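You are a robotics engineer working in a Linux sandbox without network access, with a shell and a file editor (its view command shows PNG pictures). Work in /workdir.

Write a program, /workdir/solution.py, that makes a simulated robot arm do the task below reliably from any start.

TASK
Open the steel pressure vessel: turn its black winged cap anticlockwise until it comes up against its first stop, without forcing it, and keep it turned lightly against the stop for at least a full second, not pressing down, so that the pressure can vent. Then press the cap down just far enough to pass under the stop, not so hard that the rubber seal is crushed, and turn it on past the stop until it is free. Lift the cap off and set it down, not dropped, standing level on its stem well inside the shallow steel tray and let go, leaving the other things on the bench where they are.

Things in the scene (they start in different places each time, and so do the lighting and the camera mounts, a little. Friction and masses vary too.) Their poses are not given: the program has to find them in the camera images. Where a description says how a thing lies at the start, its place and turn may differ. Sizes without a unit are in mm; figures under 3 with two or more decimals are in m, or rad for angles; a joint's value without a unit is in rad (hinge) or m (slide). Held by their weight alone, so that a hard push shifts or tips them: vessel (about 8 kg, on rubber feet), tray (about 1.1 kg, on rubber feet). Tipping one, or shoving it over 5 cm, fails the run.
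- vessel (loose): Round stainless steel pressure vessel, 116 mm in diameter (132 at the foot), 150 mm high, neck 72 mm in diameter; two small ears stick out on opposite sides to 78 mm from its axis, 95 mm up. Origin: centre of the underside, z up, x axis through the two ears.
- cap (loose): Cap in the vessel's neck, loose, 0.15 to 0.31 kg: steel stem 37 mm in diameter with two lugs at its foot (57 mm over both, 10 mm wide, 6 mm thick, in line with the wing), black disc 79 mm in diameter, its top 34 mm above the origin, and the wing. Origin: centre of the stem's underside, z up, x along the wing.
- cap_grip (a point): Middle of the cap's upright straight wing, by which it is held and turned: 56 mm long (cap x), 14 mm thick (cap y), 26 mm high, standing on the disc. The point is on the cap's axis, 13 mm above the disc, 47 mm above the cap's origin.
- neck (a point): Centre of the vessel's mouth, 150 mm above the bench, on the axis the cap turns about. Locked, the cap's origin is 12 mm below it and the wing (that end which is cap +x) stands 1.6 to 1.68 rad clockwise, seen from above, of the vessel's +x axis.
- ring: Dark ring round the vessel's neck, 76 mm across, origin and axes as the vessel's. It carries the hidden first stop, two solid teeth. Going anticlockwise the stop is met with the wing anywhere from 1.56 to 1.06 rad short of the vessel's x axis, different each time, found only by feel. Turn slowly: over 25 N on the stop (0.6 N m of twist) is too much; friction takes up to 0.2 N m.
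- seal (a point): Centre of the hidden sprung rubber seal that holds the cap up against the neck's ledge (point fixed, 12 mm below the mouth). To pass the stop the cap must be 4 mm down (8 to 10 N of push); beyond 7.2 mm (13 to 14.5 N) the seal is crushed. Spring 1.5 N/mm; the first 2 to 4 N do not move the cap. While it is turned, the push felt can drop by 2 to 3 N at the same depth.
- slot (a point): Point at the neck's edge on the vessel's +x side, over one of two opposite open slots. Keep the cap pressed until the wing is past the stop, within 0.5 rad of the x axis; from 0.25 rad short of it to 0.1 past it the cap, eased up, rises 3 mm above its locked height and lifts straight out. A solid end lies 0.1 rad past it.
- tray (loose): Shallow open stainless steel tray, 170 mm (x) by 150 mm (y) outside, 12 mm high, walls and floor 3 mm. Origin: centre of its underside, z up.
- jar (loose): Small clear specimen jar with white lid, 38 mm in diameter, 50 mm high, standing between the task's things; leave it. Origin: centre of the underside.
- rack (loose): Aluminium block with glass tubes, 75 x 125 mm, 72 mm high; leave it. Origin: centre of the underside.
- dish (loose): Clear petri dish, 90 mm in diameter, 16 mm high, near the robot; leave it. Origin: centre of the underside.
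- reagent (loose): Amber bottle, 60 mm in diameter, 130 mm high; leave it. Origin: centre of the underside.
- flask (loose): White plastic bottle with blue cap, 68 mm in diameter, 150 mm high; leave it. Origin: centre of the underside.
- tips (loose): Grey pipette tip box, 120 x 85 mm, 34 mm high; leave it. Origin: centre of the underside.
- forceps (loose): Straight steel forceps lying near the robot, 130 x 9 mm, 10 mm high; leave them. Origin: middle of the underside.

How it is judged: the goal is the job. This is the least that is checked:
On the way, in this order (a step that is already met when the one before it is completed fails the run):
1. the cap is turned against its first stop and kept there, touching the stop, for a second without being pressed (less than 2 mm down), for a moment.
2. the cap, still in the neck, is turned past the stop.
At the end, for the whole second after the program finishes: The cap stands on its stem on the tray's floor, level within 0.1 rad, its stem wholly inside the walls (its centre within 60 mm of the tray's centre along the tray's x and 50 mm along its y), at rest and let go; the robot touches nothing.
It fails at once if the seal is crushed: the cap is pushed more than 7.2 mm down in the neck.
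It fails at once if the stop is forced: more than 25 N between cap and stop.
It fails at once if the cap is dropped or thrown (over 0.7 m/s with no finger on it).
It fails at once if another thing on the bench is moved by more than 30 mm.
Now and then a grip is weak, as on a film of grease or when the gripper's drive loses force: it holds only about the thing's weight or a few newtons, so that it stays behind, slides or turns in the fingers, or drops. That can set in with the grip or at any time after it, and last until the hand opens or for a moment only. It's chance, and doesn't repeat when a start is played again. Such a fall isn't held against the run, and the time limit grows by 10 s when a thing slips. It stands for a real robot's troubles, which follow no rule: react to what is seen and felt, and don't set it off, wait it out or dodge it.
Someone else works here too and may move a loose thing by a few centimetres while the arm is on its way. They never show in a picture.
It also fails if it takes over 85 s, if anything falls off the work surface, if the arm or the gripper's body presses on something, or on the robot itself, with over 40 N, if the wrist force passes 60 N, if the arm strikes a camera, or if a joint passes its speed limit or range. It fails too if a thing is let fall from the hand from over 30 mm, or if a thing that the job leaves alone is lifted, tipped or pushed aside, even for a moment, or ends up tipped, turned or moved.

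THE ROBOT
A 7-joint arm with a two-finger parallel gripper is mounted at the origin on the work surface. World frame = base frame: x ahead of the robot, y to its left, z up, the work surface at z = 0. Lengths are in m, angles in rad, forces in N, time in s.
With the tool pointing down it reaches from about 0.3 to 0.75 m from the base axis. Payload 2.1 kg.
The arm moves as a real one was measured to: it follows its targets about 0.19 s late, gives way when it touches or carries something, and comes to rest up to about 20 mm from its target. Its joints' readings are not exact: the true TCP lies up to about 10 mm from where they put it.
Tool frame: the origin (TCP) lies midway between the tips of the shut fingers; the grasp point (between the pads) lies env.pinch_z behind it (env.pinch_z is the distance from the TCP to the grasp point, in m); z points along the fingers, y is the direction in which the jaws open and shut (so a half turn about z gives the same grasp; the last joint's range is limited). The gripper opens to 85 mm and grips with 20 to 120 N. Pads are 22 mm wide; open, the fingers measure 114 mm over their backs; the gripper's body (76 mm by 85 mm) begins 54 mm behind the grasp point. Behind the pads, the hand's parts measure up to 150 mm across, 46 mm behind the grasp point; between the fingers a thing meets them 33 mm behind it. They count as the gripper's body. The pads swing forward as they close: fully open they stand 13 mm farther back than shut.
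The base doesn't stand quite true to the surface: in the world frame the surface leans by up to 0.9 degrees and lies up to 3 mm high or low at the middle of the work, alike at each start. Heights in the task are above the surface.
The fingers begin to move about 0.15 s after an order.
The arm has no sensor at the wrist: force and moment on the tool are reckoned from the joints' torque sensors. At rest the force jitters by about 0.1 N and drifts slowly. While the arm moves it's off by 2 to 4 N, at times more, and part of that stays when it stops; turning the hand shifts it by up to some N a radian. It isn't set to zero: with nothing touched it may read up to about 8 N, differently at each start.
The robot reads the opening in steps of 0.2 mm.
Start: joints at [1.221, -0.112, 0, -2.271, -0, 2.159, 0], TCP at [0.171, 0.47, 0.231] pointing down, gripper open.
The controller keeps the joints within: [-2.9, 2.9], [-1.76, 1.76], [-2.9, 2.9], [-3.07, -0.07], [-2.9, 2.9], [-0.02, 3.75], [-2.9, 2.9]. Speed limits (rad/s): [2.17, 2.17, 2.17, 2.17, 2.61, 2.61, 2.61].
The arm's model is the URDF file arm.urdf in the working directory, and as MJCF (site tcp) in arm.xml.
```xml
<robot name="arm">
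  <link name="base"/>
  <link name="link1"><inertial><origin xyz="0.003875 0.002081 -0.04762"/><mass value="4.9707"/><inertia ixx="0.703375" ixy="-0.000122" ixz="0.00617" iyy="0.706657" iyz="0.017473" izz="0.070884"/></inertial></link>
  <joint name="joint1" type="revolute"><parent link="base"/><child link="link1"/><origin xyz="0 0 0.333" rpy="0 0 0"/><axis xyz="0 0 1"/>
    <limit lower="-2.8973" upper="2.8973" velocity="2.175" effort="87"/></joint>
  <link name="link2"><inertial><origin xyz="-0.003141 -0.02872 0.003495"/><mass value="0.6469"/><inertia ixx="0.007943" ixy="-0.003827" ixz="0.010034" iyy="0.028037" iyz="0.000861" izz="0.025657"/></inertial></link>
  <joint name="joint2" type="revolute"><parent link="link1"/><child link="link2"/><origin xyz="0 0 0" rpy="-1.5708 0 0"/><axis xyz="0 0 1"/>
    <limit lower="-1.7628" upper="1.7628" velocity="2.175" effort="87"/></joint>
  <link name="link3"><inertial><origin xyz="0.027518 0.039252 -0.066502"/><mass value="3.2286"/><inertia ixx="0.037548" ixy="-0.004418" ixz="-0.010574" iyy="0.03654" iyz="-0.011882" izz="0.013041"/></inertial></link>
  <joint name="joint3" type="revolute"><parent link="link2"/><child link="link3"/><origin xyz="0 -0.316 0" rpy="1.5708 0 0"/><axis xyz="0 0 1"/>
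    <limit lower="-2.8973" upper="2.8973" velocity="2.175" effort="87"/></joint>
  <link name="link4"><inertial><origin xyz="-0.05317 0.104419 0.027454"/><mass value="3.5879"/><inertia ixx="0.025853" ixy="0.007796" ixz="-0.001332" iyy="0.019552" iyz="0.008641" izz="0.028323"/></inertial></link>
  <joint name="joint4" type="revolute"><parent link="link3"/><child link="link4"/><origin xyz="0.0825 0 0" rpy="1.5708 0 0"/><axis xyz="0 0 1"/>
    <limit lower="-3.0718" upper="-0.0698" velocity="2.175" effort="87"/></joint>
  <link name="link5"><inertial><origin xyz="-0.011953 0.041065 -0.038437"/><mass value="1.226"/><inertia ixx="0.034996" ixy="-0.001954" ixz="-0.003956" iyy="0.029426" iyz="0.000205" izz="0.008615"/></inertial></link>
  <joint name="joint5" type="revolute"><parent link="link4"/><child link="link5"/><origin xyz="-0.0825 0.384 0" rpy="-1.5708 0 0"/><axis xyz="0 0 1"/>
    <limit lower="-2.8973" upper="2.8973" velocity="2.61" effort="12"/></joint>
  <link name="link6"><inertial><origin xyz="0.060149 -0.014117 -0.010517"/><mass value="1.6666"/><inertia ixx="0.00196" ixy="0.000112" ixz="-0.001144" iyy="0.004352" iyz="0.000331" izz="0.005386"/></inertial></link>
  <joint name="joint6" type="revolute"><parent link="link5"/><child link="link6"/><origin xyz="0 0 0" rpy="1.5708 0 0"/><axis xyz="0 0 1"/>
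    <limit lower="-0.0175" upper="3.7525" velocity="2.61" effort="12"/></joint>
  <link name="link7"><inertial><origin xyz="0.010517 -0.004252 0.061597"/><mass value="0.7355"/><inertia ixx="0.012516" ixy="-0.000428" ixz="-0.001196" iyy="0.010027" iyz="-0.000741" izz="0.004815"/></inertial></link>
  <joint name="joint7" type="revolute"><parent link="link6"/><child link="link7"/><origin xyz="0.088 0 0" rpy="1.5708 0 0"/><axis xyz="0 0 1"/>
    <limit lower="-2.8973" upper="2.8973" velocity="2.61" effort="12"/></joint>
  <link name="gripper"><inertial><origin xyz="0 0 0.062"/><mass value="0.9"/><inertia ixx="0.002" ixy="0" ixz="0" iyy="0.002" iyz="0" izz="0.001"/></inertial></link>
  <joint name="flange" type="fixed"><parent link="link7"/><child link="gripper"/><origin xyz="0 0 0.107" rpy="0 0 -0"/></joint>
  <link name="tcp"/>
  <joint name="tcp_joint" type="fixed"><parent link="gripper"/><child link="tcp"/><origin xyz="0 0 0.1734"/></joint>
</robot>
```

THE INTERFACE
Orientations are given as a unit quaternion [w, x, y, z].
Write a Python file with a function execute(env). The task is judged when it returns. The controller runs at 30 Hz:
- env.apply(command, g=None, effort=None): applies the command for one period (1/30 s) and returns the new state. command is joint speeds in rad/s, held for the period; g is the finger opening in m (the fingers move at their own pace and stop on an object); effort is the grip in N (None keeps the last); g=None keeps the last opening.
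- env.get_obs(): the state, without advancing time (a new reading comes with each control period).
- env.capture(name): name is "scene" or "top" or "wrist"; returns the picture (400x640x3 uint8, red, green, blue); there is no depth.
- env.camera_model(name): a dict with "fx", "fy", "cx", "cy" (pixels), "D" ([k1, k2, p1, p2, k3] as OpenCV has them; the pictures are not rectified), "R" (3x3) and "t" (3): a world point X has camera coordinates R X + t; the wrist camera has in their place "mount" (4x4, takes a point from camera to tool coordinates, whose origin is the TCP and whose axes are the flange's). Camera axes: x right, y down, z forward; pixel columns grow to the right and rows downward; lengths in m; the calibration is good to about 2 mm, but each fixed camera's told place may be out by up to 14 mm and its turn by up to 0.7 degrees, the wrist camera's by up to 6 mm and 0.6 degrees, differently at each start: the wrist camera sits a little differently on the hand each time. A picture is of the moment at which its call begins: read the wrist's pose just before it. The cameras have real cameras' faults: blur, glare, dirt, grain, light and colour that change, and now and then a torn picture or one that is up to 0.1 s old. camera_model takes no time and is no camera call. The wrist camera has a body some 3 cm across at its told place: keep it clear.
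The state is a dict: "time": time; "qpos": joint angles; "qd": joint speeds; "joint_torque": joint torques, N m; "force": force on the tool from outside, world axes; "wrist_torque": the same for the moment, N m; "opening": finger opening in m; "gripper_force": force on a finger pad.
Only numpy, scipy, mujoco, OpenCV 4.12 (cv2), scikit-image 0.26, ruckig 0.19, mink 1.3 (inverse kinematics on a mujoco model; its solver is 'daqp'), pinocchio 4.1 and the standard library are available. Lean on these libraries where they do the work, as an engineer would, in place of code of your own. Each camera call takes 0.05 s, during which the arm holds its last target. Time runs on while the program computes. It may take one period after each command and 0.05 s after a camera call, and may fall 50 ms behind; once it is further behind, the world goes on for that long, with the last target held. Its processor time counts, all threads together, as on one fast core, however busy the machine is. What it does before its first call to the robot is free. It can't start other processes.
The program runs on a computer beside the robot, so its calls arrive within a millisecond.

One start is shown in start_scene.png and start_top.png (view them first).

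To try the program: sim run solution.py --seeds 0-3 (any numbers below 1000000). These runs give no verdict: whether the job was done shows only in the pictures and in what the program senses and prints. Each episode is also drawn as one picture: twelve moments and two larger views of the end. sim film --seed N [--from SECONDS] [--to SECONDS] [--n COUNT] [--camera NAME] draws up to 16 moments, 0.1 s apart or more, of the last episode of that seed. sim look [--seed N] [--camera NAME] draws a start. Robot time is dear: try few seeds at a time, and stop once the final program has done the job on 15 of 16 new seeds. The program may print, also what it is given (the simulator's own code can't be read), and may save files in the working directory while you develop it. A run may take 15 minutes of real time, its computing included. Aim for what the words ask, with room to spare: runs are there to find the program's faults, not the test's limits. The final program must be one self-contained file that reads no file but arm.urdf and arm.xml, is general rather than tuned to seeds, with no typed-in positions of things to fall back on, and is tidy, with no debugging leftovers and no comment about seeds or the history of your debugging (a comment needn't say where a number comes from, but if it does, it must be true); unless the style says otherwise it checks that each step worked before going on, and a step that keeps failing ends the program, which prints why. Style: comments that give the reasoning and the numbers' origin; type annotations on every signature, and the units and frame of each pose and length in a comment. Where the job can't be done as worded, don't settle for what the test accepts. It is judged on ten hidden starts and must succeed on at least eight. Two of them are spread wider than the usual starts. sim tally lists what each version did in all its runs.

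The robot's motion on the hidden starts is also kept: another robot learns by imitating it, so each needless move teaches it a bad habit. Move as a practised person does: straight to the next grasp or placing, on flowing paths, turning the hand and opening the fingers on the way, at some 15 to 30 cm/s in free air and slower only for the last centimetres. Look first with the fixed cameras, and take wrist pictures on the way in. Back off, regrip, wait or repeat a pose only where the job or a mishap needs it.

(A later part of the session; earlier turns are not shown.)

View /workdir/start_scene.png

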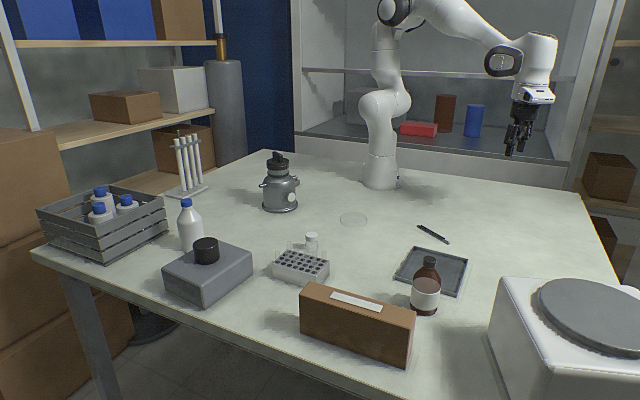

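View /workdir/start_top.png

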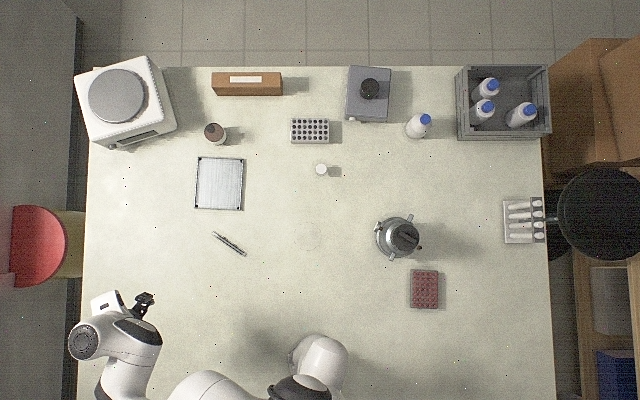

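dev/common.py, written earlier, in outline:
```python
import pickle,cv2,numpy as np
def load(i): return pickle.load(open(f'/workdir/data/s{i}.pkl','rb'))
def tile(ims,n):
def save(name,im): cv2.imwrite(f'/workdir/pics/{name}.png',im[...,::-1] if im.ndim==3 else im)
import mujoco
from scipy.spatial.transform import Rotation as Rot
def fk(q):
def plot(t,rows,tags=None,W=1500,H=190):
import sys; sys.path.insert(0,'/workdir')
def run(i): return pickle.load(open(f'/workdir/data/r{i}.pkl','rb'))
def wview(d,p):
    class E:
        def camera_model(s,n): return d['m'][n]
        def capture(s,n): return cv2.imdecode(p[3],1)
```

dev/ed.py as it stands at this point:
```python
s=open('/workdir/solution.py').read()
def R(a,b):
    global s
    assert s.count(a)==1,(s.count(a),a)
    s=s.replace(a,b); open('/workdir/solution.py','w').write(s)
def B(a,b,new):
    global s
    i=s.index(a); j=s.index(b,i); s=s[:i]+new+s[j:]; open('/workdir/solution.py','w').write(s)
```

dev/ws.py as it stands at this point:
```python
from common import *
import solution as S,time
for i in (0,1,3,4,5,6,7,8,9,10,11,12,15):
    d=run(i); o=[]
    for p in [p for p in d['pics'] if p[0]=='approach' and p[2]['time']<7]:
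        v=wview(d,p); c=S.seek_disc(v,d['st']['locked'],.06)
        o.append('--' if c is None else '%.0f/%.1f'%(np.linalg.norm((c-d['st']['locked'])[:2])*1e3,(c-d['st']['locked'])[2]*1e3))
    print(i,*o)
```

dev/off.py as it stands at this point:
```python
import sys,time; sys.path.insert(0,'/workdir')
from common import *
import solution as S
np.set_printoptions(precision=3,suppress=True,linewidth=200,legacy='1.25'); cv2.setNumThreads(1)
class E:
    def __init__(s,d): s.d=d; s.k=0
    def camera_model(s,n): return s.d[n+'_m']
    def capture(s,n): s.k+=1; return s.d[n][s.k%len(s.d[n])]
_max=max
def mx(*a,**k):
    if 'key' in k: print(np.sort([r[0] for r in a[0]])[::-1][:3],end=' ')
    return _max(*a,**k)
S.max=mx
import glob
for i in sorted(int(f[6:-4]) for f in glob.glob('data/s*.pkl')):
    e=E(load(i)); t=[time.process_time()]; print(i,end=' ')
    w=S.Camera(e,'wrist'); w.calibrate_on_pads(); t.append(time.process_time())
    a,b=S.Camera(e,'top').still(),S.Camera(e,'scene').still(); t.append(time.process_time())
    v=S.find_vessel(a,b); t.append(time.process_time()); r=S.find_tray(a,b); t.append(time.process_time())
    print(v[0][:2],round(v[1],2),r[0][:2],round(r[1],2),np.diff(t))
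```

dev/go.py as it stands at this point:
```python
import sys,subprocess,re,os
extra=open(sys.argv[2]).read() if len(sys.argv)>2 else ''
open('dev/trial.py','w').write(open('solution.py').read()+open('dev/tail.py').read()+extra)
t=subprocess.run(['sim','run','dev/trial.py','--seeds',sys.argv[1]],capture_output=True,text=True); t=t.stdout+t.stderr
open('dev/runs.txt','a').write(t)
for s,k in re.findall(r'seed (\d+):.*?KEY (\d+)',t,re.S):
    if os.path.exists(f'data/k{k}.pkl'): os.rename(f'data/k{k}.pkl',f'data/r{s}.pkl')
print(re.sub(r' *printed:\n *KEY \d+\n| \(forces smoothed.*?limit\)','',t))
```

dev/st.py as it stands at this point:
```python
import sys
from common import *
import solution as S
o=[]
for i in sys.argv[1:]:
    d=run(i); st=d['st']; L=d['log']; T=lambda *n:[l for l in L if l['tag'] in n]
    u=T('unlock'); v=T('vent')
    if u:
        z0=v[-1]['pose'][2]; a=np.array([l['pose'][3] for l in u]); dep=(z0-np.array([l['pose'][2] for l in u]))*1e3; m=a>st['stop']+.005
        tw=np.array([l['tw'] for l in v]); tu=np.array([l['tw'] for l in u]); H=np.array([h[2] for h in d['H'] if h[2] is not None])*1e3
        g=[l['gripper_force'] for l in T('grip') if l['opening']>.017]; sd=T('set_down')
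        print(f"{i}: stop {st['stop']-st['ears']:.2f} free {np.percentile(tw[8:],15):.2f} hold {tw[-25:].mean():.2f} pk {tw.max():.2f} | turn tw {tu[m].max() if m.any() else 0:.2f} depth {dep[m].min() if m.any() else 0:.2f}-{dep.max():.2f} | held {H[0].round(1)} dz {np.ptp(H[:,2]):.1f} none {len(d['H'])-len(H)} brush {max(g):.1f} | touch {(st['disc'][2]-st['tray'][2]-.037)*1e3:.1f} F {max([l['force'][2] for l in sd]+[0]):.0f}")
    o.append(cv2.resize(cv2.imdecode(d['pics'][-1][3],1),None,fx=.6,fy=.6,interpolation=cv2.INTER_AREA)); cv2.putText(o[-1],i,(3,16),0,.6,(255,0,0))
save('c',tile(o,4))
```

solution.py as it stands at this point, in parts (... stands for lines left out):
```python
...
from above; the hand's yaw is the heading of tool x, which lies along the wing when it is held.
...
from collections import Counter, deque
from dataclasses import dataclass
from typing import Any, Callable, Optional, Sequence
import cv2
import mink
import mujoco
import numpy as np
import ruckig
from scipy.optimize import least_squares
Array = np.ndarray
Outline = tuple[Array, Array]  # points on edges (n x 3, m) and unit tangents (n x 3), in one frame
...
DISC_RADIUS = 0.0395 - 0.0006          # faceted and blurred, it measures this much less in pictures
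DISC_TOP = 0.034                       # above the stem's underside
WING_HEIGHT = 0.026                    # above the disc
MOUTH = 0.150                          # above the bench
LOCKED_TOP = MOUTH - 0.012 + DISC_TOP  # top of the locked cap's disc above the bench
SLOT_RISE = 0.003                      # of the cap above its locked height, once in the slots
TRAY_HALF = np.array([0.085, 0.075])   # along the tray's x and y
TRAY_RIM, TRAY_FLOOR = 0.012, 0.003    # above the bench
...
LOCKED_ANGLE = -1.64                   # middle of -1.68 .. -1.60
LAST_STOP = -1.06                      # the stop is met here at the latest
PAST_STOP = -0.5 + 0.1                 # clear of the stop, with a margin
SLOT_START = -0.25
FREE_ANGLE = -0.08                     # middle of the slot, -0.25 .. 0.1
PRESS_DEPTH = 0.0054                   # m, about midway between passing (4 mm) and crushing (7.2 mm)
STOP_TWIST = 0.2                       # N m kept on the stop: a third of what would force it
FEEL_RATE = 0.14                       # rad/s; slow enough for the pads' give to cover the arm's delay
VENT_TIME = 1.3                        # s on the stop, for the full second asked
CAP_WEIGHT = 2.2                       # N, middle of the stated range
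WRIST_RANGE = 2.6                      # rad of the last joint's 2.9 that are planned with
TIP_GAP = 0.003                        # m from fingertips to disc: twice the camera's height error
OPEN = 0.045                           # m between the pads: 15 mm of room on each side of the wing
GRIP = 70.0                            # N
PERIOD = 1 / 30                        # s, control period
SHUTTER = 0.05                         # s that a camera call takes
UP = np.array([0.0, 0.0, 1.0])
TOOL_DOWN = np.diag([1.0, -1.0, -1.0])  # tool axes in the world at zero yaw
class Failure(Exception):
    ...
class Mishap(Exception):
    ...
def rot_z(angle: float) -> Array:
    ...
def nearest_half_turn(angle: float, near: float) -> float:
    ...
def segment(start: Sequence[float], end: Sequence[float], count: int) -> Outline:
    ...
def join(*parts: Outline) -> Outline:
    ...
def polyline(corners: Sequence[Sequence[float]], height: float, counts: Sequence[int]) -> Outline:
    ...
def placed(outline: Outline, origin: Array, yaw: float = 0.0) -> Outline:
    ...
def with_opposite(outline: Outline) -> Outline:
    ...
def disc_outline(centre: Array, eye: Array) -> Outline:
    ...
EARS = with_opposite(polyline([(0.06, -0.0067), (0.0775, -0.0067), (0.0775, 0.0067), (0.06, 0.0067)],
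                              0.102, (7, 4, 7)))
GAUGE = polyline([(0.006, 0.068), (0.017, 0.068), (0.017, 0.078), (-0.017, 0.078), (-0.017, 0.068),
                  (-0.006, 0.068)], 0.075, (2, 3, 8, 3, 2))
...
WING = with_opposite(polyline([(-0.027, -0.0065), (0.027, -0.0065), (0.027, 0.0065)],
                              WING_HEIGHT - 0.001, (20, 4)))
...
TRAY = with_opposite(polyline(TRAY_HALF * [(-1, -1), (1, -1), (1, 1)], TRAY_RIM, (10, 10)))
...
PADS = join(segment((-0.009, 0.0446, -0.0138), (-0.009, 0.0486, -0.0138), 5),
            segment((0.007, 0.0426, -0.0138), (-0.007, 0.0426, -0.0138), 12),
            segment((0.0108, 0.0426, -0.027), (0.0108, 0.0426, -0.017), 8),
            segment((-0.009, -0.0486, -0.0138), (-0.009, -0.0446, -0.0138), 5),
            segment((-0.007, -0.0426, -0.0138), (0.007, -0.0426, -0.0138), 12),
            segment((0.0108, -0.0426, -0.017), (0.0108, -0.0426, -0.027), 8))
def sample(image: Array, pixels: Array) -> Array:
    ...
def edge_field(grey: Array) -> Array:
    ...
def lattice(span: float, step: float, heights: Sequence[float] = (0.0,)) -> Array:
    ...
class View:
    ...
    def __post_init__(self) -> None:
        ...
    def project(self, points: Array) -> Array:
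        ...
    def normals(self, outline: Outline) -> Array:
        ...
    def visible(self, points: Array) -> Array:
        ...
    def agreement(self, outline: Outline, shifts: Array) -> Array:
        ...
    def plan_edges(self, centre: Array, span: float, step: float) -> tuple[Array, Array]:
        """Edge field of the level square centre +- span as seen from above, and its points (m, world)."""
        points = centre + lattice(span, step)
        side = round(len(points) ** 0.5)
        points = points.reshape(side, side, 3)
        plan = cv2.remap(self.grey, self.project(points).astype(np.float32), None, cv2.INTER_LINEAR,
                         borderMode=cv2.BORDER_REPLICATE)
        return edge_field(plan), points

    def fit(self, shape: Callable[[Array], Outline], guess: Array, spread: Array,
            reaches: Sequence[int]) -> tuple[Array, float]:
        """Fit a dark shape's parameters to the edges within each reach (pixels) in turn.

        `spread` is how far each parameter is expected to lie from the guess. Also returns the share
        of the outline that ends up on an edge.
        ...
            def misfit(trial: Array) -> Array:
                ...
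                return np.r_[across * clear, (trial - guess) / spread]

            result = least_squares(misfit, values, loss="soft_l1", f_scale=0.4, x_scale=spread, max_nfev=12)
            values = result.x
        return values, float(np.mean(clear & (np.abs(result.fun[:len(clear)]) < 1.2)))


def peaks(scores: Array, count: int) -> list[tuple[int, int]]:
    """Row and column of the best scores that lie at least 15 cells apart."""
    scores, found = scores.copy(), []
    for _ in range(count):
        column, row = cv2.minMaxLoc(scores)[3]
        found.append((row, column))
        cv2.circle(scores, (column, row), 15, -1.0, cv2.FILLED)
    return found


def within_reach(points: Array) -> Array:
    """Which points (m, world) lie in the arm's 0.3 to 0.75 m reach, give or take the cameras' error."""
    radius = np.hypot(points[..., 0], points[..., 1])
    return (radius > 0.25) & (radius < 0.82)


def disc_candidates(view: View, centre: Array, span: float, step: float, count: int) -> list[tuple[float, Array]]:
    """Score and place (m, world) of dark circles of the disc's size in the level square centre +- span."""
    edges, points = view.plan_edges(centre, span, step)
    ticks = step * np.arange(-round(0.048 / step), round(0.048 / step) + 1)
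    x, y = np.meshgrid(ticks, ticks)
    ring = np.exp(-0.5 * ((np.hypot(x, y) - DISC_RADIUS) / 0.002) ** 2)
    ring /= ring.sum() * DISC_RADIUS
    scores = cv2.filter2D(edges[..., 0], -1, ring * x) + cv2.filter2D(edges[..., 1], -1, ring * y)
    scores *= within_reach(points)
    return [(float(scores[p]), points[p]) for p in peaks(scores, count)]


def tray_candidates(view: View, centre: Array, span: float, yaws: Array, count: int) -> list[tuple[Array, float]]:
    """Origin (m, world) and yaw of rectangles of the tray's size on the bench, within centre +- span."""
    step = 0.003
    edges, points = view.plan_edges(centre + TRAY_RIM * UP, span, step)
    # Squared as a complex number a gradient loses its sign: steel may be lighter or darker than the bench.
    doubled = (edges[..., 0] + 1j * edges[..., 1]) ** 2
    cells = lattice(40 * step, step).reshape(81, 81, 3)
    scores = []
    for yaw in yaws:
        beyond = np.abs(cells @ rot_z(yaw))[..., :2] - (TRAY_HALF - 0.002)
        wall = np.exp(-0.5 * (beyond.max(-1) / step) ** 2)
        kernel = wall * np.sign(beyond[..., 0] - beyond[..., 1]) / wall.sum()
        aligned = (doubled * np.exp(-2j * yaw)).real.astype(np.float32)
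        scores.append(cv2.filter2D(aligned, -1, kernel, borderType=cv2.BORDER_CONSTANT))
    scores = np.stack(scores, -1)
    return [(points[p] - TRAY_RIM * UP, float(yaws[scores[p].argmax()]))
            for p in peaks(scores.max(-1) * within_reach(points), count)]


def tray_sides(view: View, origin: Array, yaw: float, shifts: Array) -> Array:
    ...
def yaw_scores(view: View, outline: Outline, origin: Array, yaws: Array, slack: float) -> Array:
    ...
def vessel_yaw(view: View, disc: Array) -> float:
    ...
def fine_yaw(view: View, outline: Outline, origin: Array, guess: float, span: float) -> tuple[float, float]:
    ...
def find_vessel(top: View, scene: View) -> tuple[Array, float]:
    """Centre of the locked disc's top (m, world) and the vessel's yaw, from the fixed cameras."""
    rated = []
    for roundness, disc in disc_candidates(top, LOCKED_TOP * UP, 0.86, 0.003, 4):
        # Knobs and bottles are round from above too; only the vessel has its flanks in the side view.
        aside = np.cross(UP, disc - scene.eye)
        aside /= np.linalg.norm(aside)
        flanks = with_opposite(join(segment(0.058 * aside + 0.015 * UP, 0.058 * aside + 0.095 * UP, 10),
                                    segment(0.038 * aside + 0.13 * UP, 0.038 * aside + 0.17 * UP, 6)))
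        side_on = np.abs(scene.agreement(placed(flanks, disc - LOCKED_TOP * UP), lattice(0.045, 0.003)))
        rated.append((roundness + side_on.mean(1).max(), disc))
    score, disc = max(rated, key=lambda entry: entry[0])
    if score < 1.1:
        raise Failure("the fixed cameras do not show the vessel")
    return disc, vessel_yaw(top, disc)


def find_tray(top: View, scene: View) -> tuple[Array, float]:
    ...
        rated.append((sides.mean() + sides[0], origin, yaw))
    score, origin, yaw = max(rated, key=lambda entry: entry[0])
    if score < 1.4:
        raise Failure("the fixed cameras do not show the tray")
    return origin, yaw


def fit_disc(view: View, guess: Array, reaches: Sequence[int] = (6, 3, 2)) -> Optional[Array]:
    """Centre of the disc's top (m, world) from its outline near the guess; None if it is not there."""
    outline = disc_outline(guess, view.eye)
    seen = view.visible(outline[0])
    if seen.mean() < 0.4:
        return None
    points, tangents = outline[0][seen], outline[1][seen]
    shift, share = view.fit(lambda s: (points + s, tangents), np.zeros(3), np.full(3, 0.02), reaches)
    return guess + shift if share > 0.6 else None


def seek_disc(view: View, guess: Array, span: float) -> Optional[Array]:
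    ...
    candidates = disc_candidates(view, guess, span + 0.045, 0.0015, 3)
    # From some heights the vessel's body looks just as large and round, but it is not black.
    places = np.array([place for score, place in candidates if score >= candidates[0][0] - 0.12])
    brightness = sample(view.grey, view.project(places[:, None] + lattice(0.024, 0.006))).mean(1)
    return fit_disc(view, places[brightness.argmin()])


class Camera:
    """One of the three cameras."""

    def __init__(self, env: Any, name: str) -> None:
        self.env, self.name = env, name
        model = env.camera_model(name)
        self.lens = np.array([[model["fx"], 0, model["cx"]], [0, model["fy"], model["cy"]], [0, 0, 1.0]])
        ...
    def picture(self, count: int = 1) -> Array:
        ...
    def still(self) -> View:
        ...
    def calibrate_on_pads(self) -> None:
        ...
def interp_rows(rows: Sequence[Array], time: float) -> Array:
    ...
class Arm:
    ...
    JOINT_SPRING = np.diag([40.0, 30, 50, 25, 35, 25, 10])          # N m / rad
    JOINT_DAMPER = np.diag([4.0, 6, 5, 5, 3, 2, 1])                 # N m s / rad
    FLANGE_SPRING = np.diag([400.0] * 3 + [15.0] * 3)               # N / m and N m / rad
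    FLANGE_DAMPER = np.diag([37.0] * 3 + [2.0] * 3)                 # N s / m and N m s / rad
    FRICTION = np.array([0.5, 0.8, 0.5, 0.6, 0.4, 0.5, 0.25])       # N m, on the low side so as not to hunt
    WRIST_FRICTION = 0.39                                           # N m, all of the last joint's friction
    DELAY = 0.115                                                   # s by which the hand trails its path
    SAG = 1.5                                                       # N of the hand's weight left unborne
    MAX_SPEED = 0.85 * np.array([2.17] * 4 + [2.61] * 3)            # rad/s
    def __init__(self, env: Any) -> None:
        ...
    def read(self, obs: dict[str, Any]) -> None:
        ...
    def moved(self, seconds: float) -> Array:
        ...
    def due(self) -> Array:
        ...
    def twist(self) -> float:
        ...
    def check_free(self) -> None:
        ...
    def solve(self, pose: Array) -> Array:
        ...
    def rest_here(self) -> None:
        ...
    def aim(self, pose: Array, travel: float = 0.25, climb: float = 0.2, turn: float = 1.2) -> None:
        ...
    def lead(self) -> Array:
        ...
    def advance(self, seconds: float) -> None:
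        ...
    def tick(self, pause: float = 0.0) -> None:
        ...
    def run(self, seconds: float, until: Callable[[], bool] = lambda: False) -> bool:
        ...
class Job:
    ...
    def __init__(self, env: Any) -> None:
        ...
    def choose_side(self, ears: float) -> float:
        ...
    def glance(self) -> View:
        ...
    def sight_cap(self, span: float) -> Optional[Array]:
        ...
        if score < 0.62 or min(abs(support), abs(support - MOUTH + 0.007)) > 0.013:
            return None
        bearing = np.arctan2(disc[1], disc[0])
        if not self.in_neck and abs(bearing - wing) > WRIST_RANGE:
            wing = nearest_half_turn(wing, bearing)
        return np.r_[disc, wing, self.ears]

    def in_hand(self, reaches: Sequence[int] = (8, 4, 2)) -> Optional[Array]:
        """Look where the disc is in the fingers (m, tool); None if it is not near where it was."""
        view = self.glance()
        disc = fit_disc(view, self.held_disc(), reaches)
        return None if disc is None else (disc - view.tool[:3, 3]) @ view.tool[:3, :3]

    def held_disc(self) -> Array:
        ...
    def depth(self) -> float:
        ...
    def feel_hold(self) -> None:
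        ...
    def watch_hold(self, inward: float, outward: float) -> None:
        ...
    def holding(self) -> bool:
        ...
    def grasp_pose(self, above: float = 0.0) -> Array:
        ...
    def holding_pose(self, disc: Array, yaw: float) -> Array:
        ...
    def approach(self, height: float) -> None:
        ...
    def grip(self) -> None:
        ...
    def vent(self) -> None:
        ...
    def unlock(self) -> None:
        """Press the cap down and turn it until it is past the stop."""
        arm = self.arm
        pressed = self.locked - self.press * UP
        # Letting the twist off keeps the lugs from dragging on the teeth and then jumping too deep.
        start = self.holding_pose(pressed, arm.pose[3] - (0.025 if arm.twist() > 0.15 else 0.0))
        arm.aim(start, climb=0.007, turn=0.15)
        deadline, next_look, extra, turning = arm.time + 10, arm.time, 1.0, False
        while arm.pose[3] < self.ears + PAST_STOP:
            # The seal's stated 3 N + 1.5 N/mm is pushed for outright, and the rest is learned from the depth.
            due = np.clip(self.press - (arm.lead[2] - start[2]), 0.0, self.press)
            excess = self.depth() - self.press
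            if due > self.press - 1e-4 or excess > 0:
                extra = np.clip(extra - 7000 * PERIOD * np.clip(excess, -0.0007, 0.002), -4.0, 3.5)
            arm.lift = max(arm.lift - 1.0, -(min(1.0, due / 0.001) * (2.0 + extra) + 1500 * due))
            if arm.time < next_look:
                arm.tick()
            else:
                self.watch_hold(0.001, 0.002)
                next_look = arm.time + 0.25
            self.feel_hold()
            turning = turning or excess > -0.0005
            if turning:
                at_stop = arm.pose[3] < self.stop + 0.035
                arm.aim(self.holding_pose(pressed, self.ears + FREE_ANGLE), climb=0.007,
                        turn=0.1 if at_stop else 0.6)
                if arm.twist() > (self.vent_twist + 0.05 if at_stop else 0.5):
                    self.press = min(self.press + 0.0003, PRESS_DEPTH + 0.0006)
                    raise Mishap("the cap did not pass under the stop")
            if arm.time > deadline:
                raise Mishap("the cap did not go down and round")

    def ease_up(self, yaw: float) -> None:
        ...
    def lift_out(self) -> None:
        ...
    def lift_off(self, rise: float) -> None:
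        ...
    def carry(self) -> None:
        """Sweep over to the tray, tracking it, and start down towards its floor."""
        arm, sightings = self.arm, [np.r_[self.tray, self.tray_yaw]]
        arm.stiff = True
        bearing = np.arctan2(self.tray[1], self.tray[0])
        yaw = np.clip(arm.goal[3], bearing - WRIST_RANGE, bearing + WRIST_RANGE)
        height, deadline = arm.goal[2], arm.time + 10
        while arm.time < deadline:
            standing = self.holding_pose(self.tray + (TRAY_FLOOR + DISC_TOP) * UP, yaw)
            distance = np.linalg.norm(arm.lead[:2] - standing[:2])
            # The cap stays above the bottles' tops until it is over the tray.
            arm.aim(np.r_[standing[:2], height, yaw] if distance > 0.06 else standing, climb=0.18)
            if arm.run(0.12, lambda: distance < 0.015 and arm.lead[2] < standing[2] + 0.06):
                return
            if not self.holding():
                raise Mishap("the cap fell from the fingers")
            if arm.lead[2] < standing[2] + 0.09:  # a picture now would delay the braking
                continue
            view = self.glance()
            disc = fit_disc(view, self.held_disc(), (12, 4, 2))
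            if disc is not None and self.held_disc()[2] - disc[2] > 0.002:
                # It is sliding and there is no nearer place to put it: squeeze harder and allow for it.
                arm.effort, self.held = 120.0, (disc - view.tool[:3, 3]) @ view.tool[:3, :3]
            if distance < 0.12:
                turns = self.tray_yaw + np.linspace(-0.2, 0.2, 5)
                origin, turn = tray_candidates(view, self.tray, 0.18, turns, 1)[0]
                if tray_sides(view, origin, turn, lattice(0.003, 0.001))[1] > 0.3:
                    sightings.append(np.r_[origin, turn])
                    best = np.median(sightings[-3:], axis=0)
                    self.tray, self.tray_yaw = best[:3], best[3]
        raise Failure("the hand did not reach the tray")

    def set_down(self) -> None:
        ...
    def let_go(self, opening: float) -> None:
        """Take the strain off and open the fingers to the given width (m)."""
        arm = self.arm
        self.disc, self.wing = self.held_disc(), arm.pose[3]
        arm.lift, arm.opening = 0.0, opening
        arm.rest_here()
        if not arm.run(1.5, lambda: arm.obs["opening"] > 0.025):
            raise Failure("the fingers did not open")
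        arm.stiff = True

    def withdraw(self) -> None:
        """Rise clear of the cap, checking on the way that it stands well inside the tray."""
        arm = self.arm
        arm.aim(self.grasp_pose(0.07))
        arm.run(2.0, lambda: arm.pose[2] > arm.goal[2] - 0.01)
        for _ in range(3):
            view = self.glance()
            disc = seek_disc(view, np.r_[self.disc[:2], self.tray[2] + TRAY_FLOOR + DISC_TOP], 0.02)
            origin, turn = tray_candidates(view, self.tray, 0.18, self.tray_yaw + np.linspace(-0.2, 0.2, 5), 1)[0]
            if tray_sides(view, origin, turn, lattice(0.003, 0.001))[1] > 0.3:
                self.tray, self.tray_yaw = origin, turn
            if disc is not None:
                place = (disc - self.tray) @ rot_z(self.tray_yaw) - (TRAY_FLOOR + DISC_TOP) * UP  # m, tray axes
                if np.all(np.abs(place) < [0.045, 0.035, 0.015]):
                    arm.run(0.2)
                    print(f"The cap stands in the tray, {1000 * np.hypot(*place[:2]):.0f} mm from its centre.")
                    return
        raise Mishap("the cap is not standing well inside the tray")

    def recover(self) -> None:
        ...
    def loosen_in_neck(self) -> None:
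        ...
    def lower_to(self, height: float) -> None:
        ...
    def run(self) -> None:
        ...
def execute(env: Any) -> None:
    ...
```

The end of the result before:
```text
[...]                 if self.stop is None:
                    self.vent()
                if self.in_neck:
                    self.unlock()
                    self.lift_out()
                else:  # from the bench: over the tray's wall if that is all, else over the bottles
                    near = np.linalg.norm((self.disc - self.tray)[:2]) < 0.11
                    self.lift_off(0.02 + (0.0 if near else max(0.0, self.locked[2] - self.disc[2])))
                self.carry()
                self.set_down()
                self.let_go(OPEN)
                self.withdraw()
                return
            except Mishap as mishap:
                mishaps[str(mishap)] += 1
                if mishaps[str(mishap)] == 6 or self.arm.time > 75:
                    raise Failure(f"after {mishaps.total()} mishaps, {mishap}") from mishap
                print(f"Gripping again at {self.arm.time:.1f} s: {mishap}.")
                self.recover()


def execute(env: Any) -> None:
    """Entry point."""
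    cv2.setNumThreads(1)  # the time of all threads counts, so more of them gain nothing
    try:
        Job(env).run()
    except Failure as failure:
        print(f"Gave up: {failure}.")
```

```bash
cd /workdir; python3 - <<'E'
import sys; sys.path.insert(0,'dev')
from common import *
import solution as S
np.set_printoptions(precision=1,suppress=True,linewidth=200)
sh=[];f0=S.View.fit
def f(*a): r=f0(*a); sh.append(round(r[1],2)); return r
S.View.fit=f
for i,ks in((8,(3,7,9,12)),(0,(10,)),(6,(11,)),(12,(1,3,4))):
  d=run(i); W=[p for p in d['pics'] if p[0]=='approach' and p[2]['time']<7]
  for k in ks:
    v=wview(d,W[k]); c=d['st']['locked']; print(i,k,end=': ')
    for s,p in S.disc_candidates(v,c,.105,.0015,4):
        sh.append(None); S.fit_disc(v,p); print(round(s,2),(p-c)[:2]*1e3,sh[-1],round(float(S.sample(v.grey,v.project(p+S.lattice(.024,.006)[None])).mean())),end=' | ')
    print()
sh.clear()
for i in range(16):
    d=load(i)
    class E:
        def camera_model(s,n): return d[n+'_m']
        def capture(s,n): return d[n][0]
    S.Camera(E(),'wrist').calibrate_on_pads()
print(sh)
E
```

```text
8 3: 0.66 [1.5 0. ] 0.84 41 | 0.5 [-4.5 34.5] 0.51 53 | 0.37 [ 78. -93.] None 11 | 0.36 [13.5 19.5] 0.19 43 | 
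8 7: 0.55 [ 0. 15.] 0.38 38 | 0.47 [ 4.5 37.5] 0.32 57 | 0.33 [-6.  -7.5] 0.19 49 | 0.32 [ 76.5 -73.5] None 12 | 
8 9: 0.51 [ 0. 15.] 0.36 37 | 0.45 [ 0. 39.] 0.28 61 | 0.38 [ 76.5 -67.5] None 10 | 0.34 [-6.  -7.5] 0.13 45 | 
8 12: 0.48 [-1.5 16.5] 0.34 39 | 0.36 [ 0. 39.] 0.35 62 | 0.32 [ 58.5 -90. ] None 1 | 0.3 [-6. -6.] 0.23 45 | 
0 10: 0.48 [ -9.  -13.5] 0.35 75 | 0.39 [ -7.5 -42. ] 0.29 119 | 0.33 [3. 6.] 0.28 76 | 0.3 [ 12.  -22.5] 0.34 93 | 
6 11: 0.39 [ 3. 15.] 0.35 56 | 0.3 [ 72.  -94.5] None 15 | 0.29 [ 6. -9.] 0.36 45 | 0.23 [-97.5 -57. ] None 16 | 
12 1: 0.4 [ 0. 48.] 0.48 42 | 0.36 [ 4.5 21. ] 0.43 30 | 0.28 [ 60. -90.] None 10 | 0.25 [-7.5 82.5] 0.27 57 | 
12 3: 0.43 [ 9. 15.] 0.47 28 | 0.29 [12.  37.5] 0.39 37 | 0.28 [-19.5 -27. ] 0.38 41 | 0.27 [ -4.5 100.5] 0.24 69 | 
12 4: 0.45 [ 1.5 -1.5] 0.83 28 | 0.32 [13.5 34.5] 0.38 36 | 0.28 [-4.5 99. ] 0.24 69 | 0.26 [-16.5 -30. ] 0.3 42 | 
[1.0, 1.0, 1.0, 1.0, 1.0, 1.0, 0.98, 1.0, 0.98, 1.0, 0.98, 0.98, 1.0, 1.0, 1.0, 0.98]
```

```bash
cd /workdir; python3 - <<'E'
import sys; sys.path.insert(0,'dev')
from ed import R,B
R('''def peaks(scores: Array, count: int) -> list[tuple[int, int]]:
    """Row and column of the best scores that lie at least 15 cells apart."""''','''def peaks(scores: Array, count: int, spacing: int) -> list[tuple[int, int]]:
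    """Row and column of the best scores that lie more than `spacing` cells apart."""''')
R("(column, row), 15, -1.0","(column, row), spacing, -1.0")
R("peaks(scores, count)]","peaks(scores, count, 6)]")
R("within_reach(points), count)]","within_reach(points), count, 15)]")
R("LOCKED_TOP * UP, 0.86, 0.003, 4)","LOCKED_TOP * UP, 0.86, 0.003, 5)")
R("        return edge_field(plan), points\n","        return edge_field(plan) * seen.reshape(side, side, 1), points\n")
R("        side = round(len(points) ** 0.5)\n","        side, seen = round(len(points) ** 0.5), self.visible(points)\n")
B("def fit_disc","class Camera",'''def fit_disc(view: View, guesses: Sequence[Array], reaches: Sequence[int]) -> Optional[Array]:
    """Centre of the disc's top (m, world), from the guess whose outline fits best; None if none fits."""
    best, best_share = None, 0.6  # the disc gets 0.8 or more of its outline on edges, other rims 0.5
    for guess in guesses:
        outline = disc_outline(guess, view.eye)
        seen = view.visible(outline[0])
        if seen.mean() < 0.4:
            continue
        rim = outline[0][seen], outline[1][seen]
        shift, share = view.fit(lambda s: placed(rim, s), np.zeros(3), np.full(3, 0.02), reaches)
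        if share > best_share:
            best, best_share = guess + shift, share
    return best


def seek_disc(view: View, guess: Array, span: float) -> Optional[Array]:
    """As fit_disc, for one guess (m, world) that may be out by `span` (m) sideways."""
    # From some heights the neck and the vessel's body look just as large and round, so try several.
    return fit_disc(view, [place for _, place in disc_candidates(view, guess, span + 0.045, 0.0015, 3)], (6, 3, 2))


''')
R("fit_disc(view, self.held_disc(), reaches)","fit_disc(view, [self.held_disc()], reaches)")
R("fit_disc(view, self.held_disc(), (12","fit_disc(view, [self.held_disc()], (12")
R("self.vent_twist + 0.05","self.vent_twist + 0.08")
R("    def in_hand(",'''    def sight_tray(self, view: View) -> Optional[Array]:
        """The tray's origin (m, world) and yaw, if three of its sides show near where it is expected."""
        origin, yaw = tray_candidates(view, self.tray, 0.18, self.tray_yaw + np.linspace(-0.2, 0.2, 5), 1)[0]
        return np.r_[origin, yaw] if tray_sides(view, origin, yaw, lattice(0.003, 0.001))[1] > 0.3 else None

    def in_hand(''')
B("            if distance < 0.12:\n                turns","        raise Failure(\"the hand did not reach",'''            if distance < 0.12 and (sighting := self.sight_tray(view)) is not None:
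                sightings.append(sighting)
                best = np.median(sightings[-3:], axis=0)
                self.tray, self.tray_yaw = best[:3], best[3]
''')
B("            origin, turn = tray_candidates","            if disc is not None:\n                place",'''            if (sighting := self.sight_tray(view)) is not None:
                self.tray, self.tray_yaw = sighting[:3], sighting[3]
''')
R("        arm.stiff = True\n        bearing","        bearing")
E
python3 dev/ws.py; python3 dev/off.py
```

```text
0 5/-0.8 4/-0.5 3/-0.9 3/-0.5 2/-0.8 2/-1.2 1/-1.6 0/-0.8 1/-1.8 1/-1.6 1/-1.5 1/-1.4
1 10/-6.2 7/-4.9 5/-3.2 4/-2.0 4/-1.7 4/-1.3 3/-1.6 2/-1.0 1/-0.6 1/-0.7 1/-0.5 1/-0.7 1/-0.6 0/-0.2 0/-0.5 0/-0.4
3 -- 4/-1.8 3/-1.5 3/-1.0 3/-1.1 2/-0.9 2/-0.7 1/-0.7 1/-0.6 1/-0.5 1/-0.4 0/-0.2
4 7/-5.9 4/-4.3 3/-2.4 3/-2.4 2/-2.0 2/-1.9 1/-1.6 1/-2.0 1/-1.6 1/-1.8 1/-1.7 1/-1.8 1/-1.8
5 12/-14.6 5/-1.1 4/-0.7 4/-1.2 4/-1.0 3/-0.8 3/-1.1 2/-0.6 2/-0.9 2/-0.9 1/-0.8 1/-0.6 1/-0.6
6 5/-1.0 3/-1.1 2/-0.7 2/-0.3 2/-0.6 2/-1.0 1/-1.2 1/-0.9 1/-1.2 1/-0.9 1/-0.9 1/-0.9 1/-0.6
7 7/-1.9 5/-2.0 4/-0.8 3/-0.8 3/-0.6 3/-0.8 2/-1.0 1/-0.5 1/-0.3 1/-0.4 1/-0.2 0/-0.2
8 -- 4/2.8 3/-1.0 2/-1.1 2/-1.1 2/-1.5 1/-1.7 1/-1.2 1/-1.4 -- -- 1/-0.8 1/-0.7 1/-0.8
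9 6/-5.8 4/-3.1 4/-1.8 3/-1.4 3/-1.1 2/-1.1 1/-0.9 1/-0.9 1/-0.8 1/-0.8 1/-0.7 0/-0.6
10 6/-3.5 4/-1.8 3/-1.4 3/-1.2 2/-1.3 2/-2.0 1/-2.5 1/-2.2 1/-2.2 1/-2.1 1/-1.9 1/-2.3
11 8/-6.8 5/-4.4 4/-2.9 2/-2.1 2/-1.8 2/-1.6 1/-1.7 1/-1.2 0/-1.4 0/-1.2 0/-1.3 1/-1.3 1/-1.4
12 -- -- -- 3/-0.2 3/-0.4 3/-0.4 3/-0.3 3/-0.6 2/-0.6 2/-0.8 1/-0.6 1/-0.5 1/0.4 1/-0.2 1/-0.4 0/-0.7
15 4/1.6 4/0.0 3/-0.6 3/-0.6 2/-0.7 2/-0.5 1/-0.7 1/-0.9 1/-0.7 0/-0.8 0/-0.6 0/-0.6
0 [1.572 1.373 1.063] [2.977 1.626 1.554] [0.652 0.28 ] -0.49 [ 0.585 -0.209] 0.1 [0.033 0.02  0.336 0.789]
1 [1.6   1.268 1.209] [2.984 1.873 1.85 ] [ 0.487 -0.284] 0.47 [0.603 0.275] 0.0 [0.022 0.021 0.306 0.786]
2 [1.462 1.397 1.327] [2.573 1.495 1.39 ] [0.502 0.274] -0.41 [ 0.625 -0.18 ] -0.21 [0.021 0.021 0.284 0.788]
3 [1.676 1.153 0.984] [2.701 1.796 1.708] [ 0.535 -0.281] 0.07 [0.523 0.194] -0.21 [0.025 0.024 0.318 0.773]
4 [1.673 1.14  1.102] [2.816 1.703 1.63 ] [0.568 0.13 ] -0.45 [ 0.597 -0.276] -0.21 [0.024 0.019 0.346 0.78 ]
5 [1.549 1.077 1.045] [2.769 1.611 1.486] [ 0.43  -0.287] -0.21 [0.557 0.296] -0.31 [0.024 0.021 0.331 0.753]
6 [1.624 1.175 1.043] [2.474 1.422 1.38 ] [0.625 0.142] -0.13 [ 0.521 -0.121] -0.1 [0.023 0.026 0.299 0.743]
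7 [1.63  1.105 1.104] [3.028 2.38  1.728] [ 0.424 -0.221] -0.29 [0.535 0.313] 0.21 [0.023 0.02  0.274 0.753]
8 [1.689 1.329 1.291] [2.99  1.465 1.379] [0.565 0.319] 0.27 [ 0.48  -0.248] -0.1 [0.024 0.021 0.287 0.771]
9 [1.68  1.239 0.986] [2.223 1.513 1.43 ] [ 0.535 -0.122] 0.27 [0.494 0.276] 0.21 [0.022 0.024 0.298 0.773]
10 [1.682 1.101 1.091] [3.017 2.033 1.954] [0.502 0.163] -0.33 [ 0.543 -0.246] 0.21 [0.023 0.027 0.351 0.779]
11 [1.684 1.193 1.164] [2.786 1.675 1.668] [0.46  0.292] -0.49 [ 0.442 -0.27 ] -0.21 [0.022 0.02  0.286 0.748]
12 [1.668 1.394 1.377] [2.959 1.899 1.802] [ 0.421 -0.182] -0.29 [0.458 0.178] -0.21 [0.022 0.023 0.338 0.774]
13 [1.666 1.094 0.996] [2.88  1.678 1.255] [ 0.532 -0.155] -0.25 [0.588 0.138] -0.31 [0.021 0.024 0.282 0.777]
14 [1.541 1.291 1.052] [2.737 1.669 1.545] [ 0.457 -0.101] 0.39 [0.496 0.12 ] 0.1 [0.023 0.02  0.306 0.756]
15 [1.651 1.175 1.071] [2.669 1.805 1.721] [0.514 0.223] -0.41 [ 0.628 -0.315] -0.1 [0.025 0.022 0.303 0.76 ]
```

```bash
cd /workdir; python3 - <<'E'
import sys; sys.path.insert(0,'dev')
from ed import R,B
B("        points = centre + lattice(span, step)\n        side","    def fit(",'''        points = centre + lattice(span, step)
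        side = round(len(points) ** 0.5)
        cells_to_pixels = self.lens @ self.pose[:3, :3].T @ np.c_[step * np.eye(3, 2), points[0] - self.eye]
        plan = cv2.warpPerspective(self.grey, cells_to_pixels, (side, side), borderMode=cv2.BORDER_REPLICATE,
                                   flags=cv2.INTER_LINEAR | cv2.WARP_INVERSE_MAP)
        edges, points = edge_field(plan), points.reshape(side, side, 3)
        if self.tool is not None:  # blank out the fingers
            coarse = points[::4, ::4]
            seen = self.visible(coarse.reshape(-1, 3)).reshape(coarse.shape[:2])
            edges *= cv2.resize(seen.astype(np.float32), (side, side))[..., None]
        return edges, points

''')
R('''def disc_candidates(view: View, centre: Array, span: float, step: float, count: int) -> list[tuple[float, Array]]:
    """Score and place (m, world) of dark circles of the disc's size in the level square centre +- span."""''','''def disc_candidates(view: View, centre: Array, span: float, step: float, spacing: float) -> list[tuple[float, Array]]:
    """Score and place of the best dark circles of the disc's size in the level square centre +- span.

    They are sought every `step` and lie `spacing` apart or more; all in m, world.
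    """''')
R("peaks(scores, count, 6)]","peaks(scores, 4, round(spacing / step))]")
R("0.86, 0.003, 5)","0.86, 0.003, 0.06)")
R("    return fit_disc(view, [place for _, place in disc_candidates(view, guess, span + 0.045, 0.0015, 3)], (6, 3, 2))","    candidates = disc_candidates(view, guess, span + 0.045, 0.0015, 0.008)\n    return fit_disc(view, [place for _, place in candidates], (6, 3, 2))")
R("            best, best_share = guess + shift, share\n","            best, best_share = guess + shift, share\n        if share > 0.8:\n            break\n")
R("aligned = (doubled * np.exp(-2j * yaw)).real.astype(np.float32)","aligned = (doubled * np.complex64(np.exp(-2j * yaw))).real")
E
python3 dev/ws.py; python3 dev/off.py; python3 dev/go.py 100-103; python3 dev/st.py 100 101 102 103
```

View /workdir/pics/c.png

```text
0 5/-0.8 4/-0.5 3/-0.9 3/-0.5 2/-0.8 2/-1.2 1/-1.6 0/-0.8 1/-1.8 1/-1.6 1/-1.5 1/-1.4
1 9/-5.4 7/-4.9 5/-3.2 4/-2.0 4/-1.7 4/-1.3 3/-1.6 2/-1.1 1/-0.6 1/-0.7 1/-0.5 1/-0.7 1/-0.6 0/-0.2 0/-0.5 0/-0.4
3 -- 4/-1.8 3/-1.5 3/-1.0 3/-1.1 2/-0.9 2/-0.7 1/-0.7 1/-0.6 1/-0.5 1/-0.4 0/-0.2
4 7/-6.5 4/-4.3 3/-2.4 3/-2.4 2/-2.0 2/-1.9 1/-1.6 1/-2.0 1/-1.6 1/-1.8 1/-1.7 1/-1.8 1/-1.8
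5 12/-14.6 5/-1.6 4/-0.7 4/-1.2 4/-1.0 3/-0.8 3/-1.1 2/-0.6 2/-0.9 2/-0.9 1/-0.8 1/-0.6 1/-0.6
6 5/-1.0 3/-1.1 2/-0.7 2/-0.3 2/-0.6 2/-1.0 1/-1.2 1/-0.9 1/-1.2 1/-0.9 1/-0.9 1/-0.9 1/-0.6
7 7/-1.9 5/-2.0 4/-0.8 3/-0.8 3/-0.6 3/-0.8 2/-1.0 1/-0.5 1/-0.4 1/-0.4 1/-0.2 0/-0.1
8 -- 4/2.8 3/-1.0 2/-1.1 2/-1.1 2/-1.5 1/-1.7 1/-1.2 1/-1.4 1/-1.1 1/-0.9 1/-0.8 1/-0.7 1/-0.8
9 6/-5.8 4/-3.3 4/-1.8 3/-1.4 3/-1.1 2/-1.1 1/-0.9 1/-0.9 1/-0.8 1/-0.8 1/-0.7 0/-0.6
10 6/-3.3 4/-1.8 3/-1.4 3/-1.2 2/-1.3 2/-2.0 1/-2.5 1/-2.2 1/-2.0 1/-2.1 1/-1.9 1/-2.3
11 8/-6.8 5/-4.4 4/-2.9 2/-2.1 2/-1.8 2/-1.6 1/-1.7 1/-1.2 0/-1.4 0/-1.2 0/-1.3 1/-1.3 1/-1.4
12 -- -- -- 3/-0.2 3/-0.4 3/-0.4 3/-0.3 3/-0.6 2/-0.6 2/-0.8 1/-0.6 1/-0.5 1/0.4 1/-0.2 1/-0.4 0/-0.7
15 4/1.6 4/0.0 3/-0.6 3/-0.6 2/-0.7 2/-0.5 1/-0.7 1/-0.9 1/-0.7 0/-0.8 0/-0.6 0/-0.6
0 [1.572 1.063 0.88 ] [2.977 1.626 1.554] [0.652 0.28 ] -0.49 [ 0.585 -0.209] 0.1 [0.03  0.02  0.065 0.45 ]
1 [1.6   1.268 1.209] [2.984 1.873 1.85 ] [ 0.487 -0.284] 0.47 [0.603 0.275] 0.0 [0.021 0.021 0.064 0.421]
2 [1.461 1.111 1.074] [2.573 1.495 1.39 ] [0.502 0.274] -0.41 [ 0.625 -0.18 ] -0.21 [0.022 0.023 0.057 0.423]
3 [1.676 1.153 0.96 ] [2.701 1.796 1.708] [ 0.535 -0.281] 0.07 [0.523 0.194] -0.21 [0.019 0.02  0.058 0.442]
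4 [1.673 1.14  1.102] [2.816 1.703 1.63 ] [0.568 0.13 ] -0.45 [ 0.597 -0.276] -0.21 [0.025 0.02  0.063 0.442]
5 [1.549 1.077 1.045] [2.769 1.611 1.226] [ 0.43  -0.287] -0.21 [0.557 0.296] -0.31 [0.026 0.022 0.06  0.458]
6 [1.624 1.175 1.043] [2.474 1.422 1.38 ] [0.625 0.142] -0.13 [ 0.521 -0.121] -0.1 [0.024 0.028 0.07  0.437]
7 [1.63  1.105 1.104] [3.028 2.38  1.728] [ 0.424 -0.221] -0.29 [0.535 0.313] 0.21 [0.025 0.022 0.059 0.431]
8 [1.689 1.168 1.009] [2.99  1.465 1.379] [0.565 0.319] 0.27 [ 0.48  -0.248] -0.1 [0.024 0.023 0.066 0.446]
9 [1.68  1.239 0.986] [2.223 1.513 1.43 ] [ 0.535 -0.122] 0.27 [0.494 0.276] 0.21 [0.023 0.028 0.061 0.426]
10 [1.682 1.101 1.091] [3.017 2.033 1.911] [0.502 0.163] -0.33 [ 0.543 -0.246] 0.21 [0.023 0.025 0.063 0.424]
11 [1.684 1.193 1.061] [2.786 1.668 1.126] [0.46  0.292] -0.49 [ 0.442 -0.27 ] -0.21 [0.025 0.023 0.064 0.427]
12 [1.668 1.11  1.07 ] [2.959 1.899 1.802] [ 0.421 -0.182] -0.29 [0.458 0.178] -0.21 [0.025 0.025 0.057 0.401]
13 [1.666 0.997 0.982] [2.88  1.678 1.255] [ 0.532 -0.155] -0.25 [0.588 0.138] -0.31 [0.022 0.026 0.059 0.418]
14 [1.541 1.052 1.011] [2.737 1.669 1.405] [ 0.457 -0.101] 0.39 [0.496 0.12 ] 0.1 [0.022 0.02  0.057 0.409]
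15 [1.651 1.175 1.071] [2.669 1.805 1.721] [0.514 0.223] -0.41 [ 0.628 -0.315] -0.1 [0.021 0.02  0.06  0.423]
seed 100: ran (23.4 s, 0.45 s of it while the program computed)
  peaks: {'wrist_N': 12.46, 'joint_speed': 0.32}
      ! vent 5.8 the fingers have no firm hold of the wing
    Gripping again at 5.8 s: the fingers have no firm hold of the wing.
    The cap stands in the tray, 7 mm from its centre.
    approach 4.0 | grip 4.9 | vent 5.8 | let_go 6.2 | recover 6.2 | grip 7.0 | vent 13.0 | unlock 16.1 | ease_up 16.4 | lift_off 17.3 | carry 19.7 | set_down 20.9 | let_go 21.2 | withdraw 22.1
seed 101: ran (21.32 s, 0.48 s of it while the program computed)
  peaks: {'wrist_N': 10.8, 'joint_speed': 0.34}
    The cap stands in the tray, 6 mm from its centre.
    approach 4.6 | grip 5.6 | vent 11.3 | unlock 14.3 | ease_up 14.7 | lift_off 15.6 | carry 17.4 | set_down 18.8 | let_go 19.1 | withdraw 20.0
seed 102: ran (19.3 s, 0.47 s of it while the program computed)
  peaks: {'wrist_N': 10.57, 'joint_speed': 0.33}; upsets: ['tray was moved 26 mm at 14.6 s']
    The cap stands in the tray, 7 mm from its centre.
    approach 3.4 | grip 4.5 | vent 7.7 | unlock 11.2 | ease_up 11.5 | lift_off 12.5 | carry 15.6 | set_down 16.8 | let_go 17.1 | withdraw 18.0
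seed 103: ran (22.69 s, 0.47 s of it while the program computed)
  peaks: {'wrist_N': 11.74, 'joint_speed': 0.4}; upsets: ['tray was moved 18 mm at 17.8 s']
    The cap stands in the tray, 6 mm from its centre.
    approach 5.4 | grip 6.5 | vent 11.0 | unlock 14.4 | ease_up 14.7 | lift_off 15.6 | carry 18.9 | set_down 20.2 | let_go 20.5 | withdraw 21.4
seed 100 drawn, picture: /workdir/pics/film_43_100.png
seed 101 drawn, picture: /workdir/pics/film_43_101.png
seed 102 drawn, picture: /workdir/pics/film_43_102.png
seed 103 drawn, picture: /workdir/pics/film_43_103.png
4 run

100: stop -1.01 free 0.03 hold 0.27 pk 0.27 | turn tw 0.14 depth 5.17-5.99 | held [-0.3  0.1  1.2] dz 2.3 none 0 brush 0.6 | touch 3.3 F 2
101: stop -1.11 free 0.04 hold 0.29 pk 0.29 | turn tw 0.21 depth 5.52-5.54 | held [-1.7  0.3  2.3] dz 0.8 none 0 brush 0.0 | touch 1.0 F 7
102: stop -1.47 free 0.05 hold 0.28 pk 0.28 | turn tw 0.18 depth 5.46-5.75 | held [ 0.5 -0.   1.7] dz 0.5 none 0 brush 0.0 | touch 3.4 F 13
103: stop -1.27 free 0.03 hold 0.27 pk 0.27 | turn tw 0.13 depth 5.34-5.82 | held [-0.6  0.3  3.1] dz 0.5 none 0 brush 0.0 | touch 0.1 F 8
```

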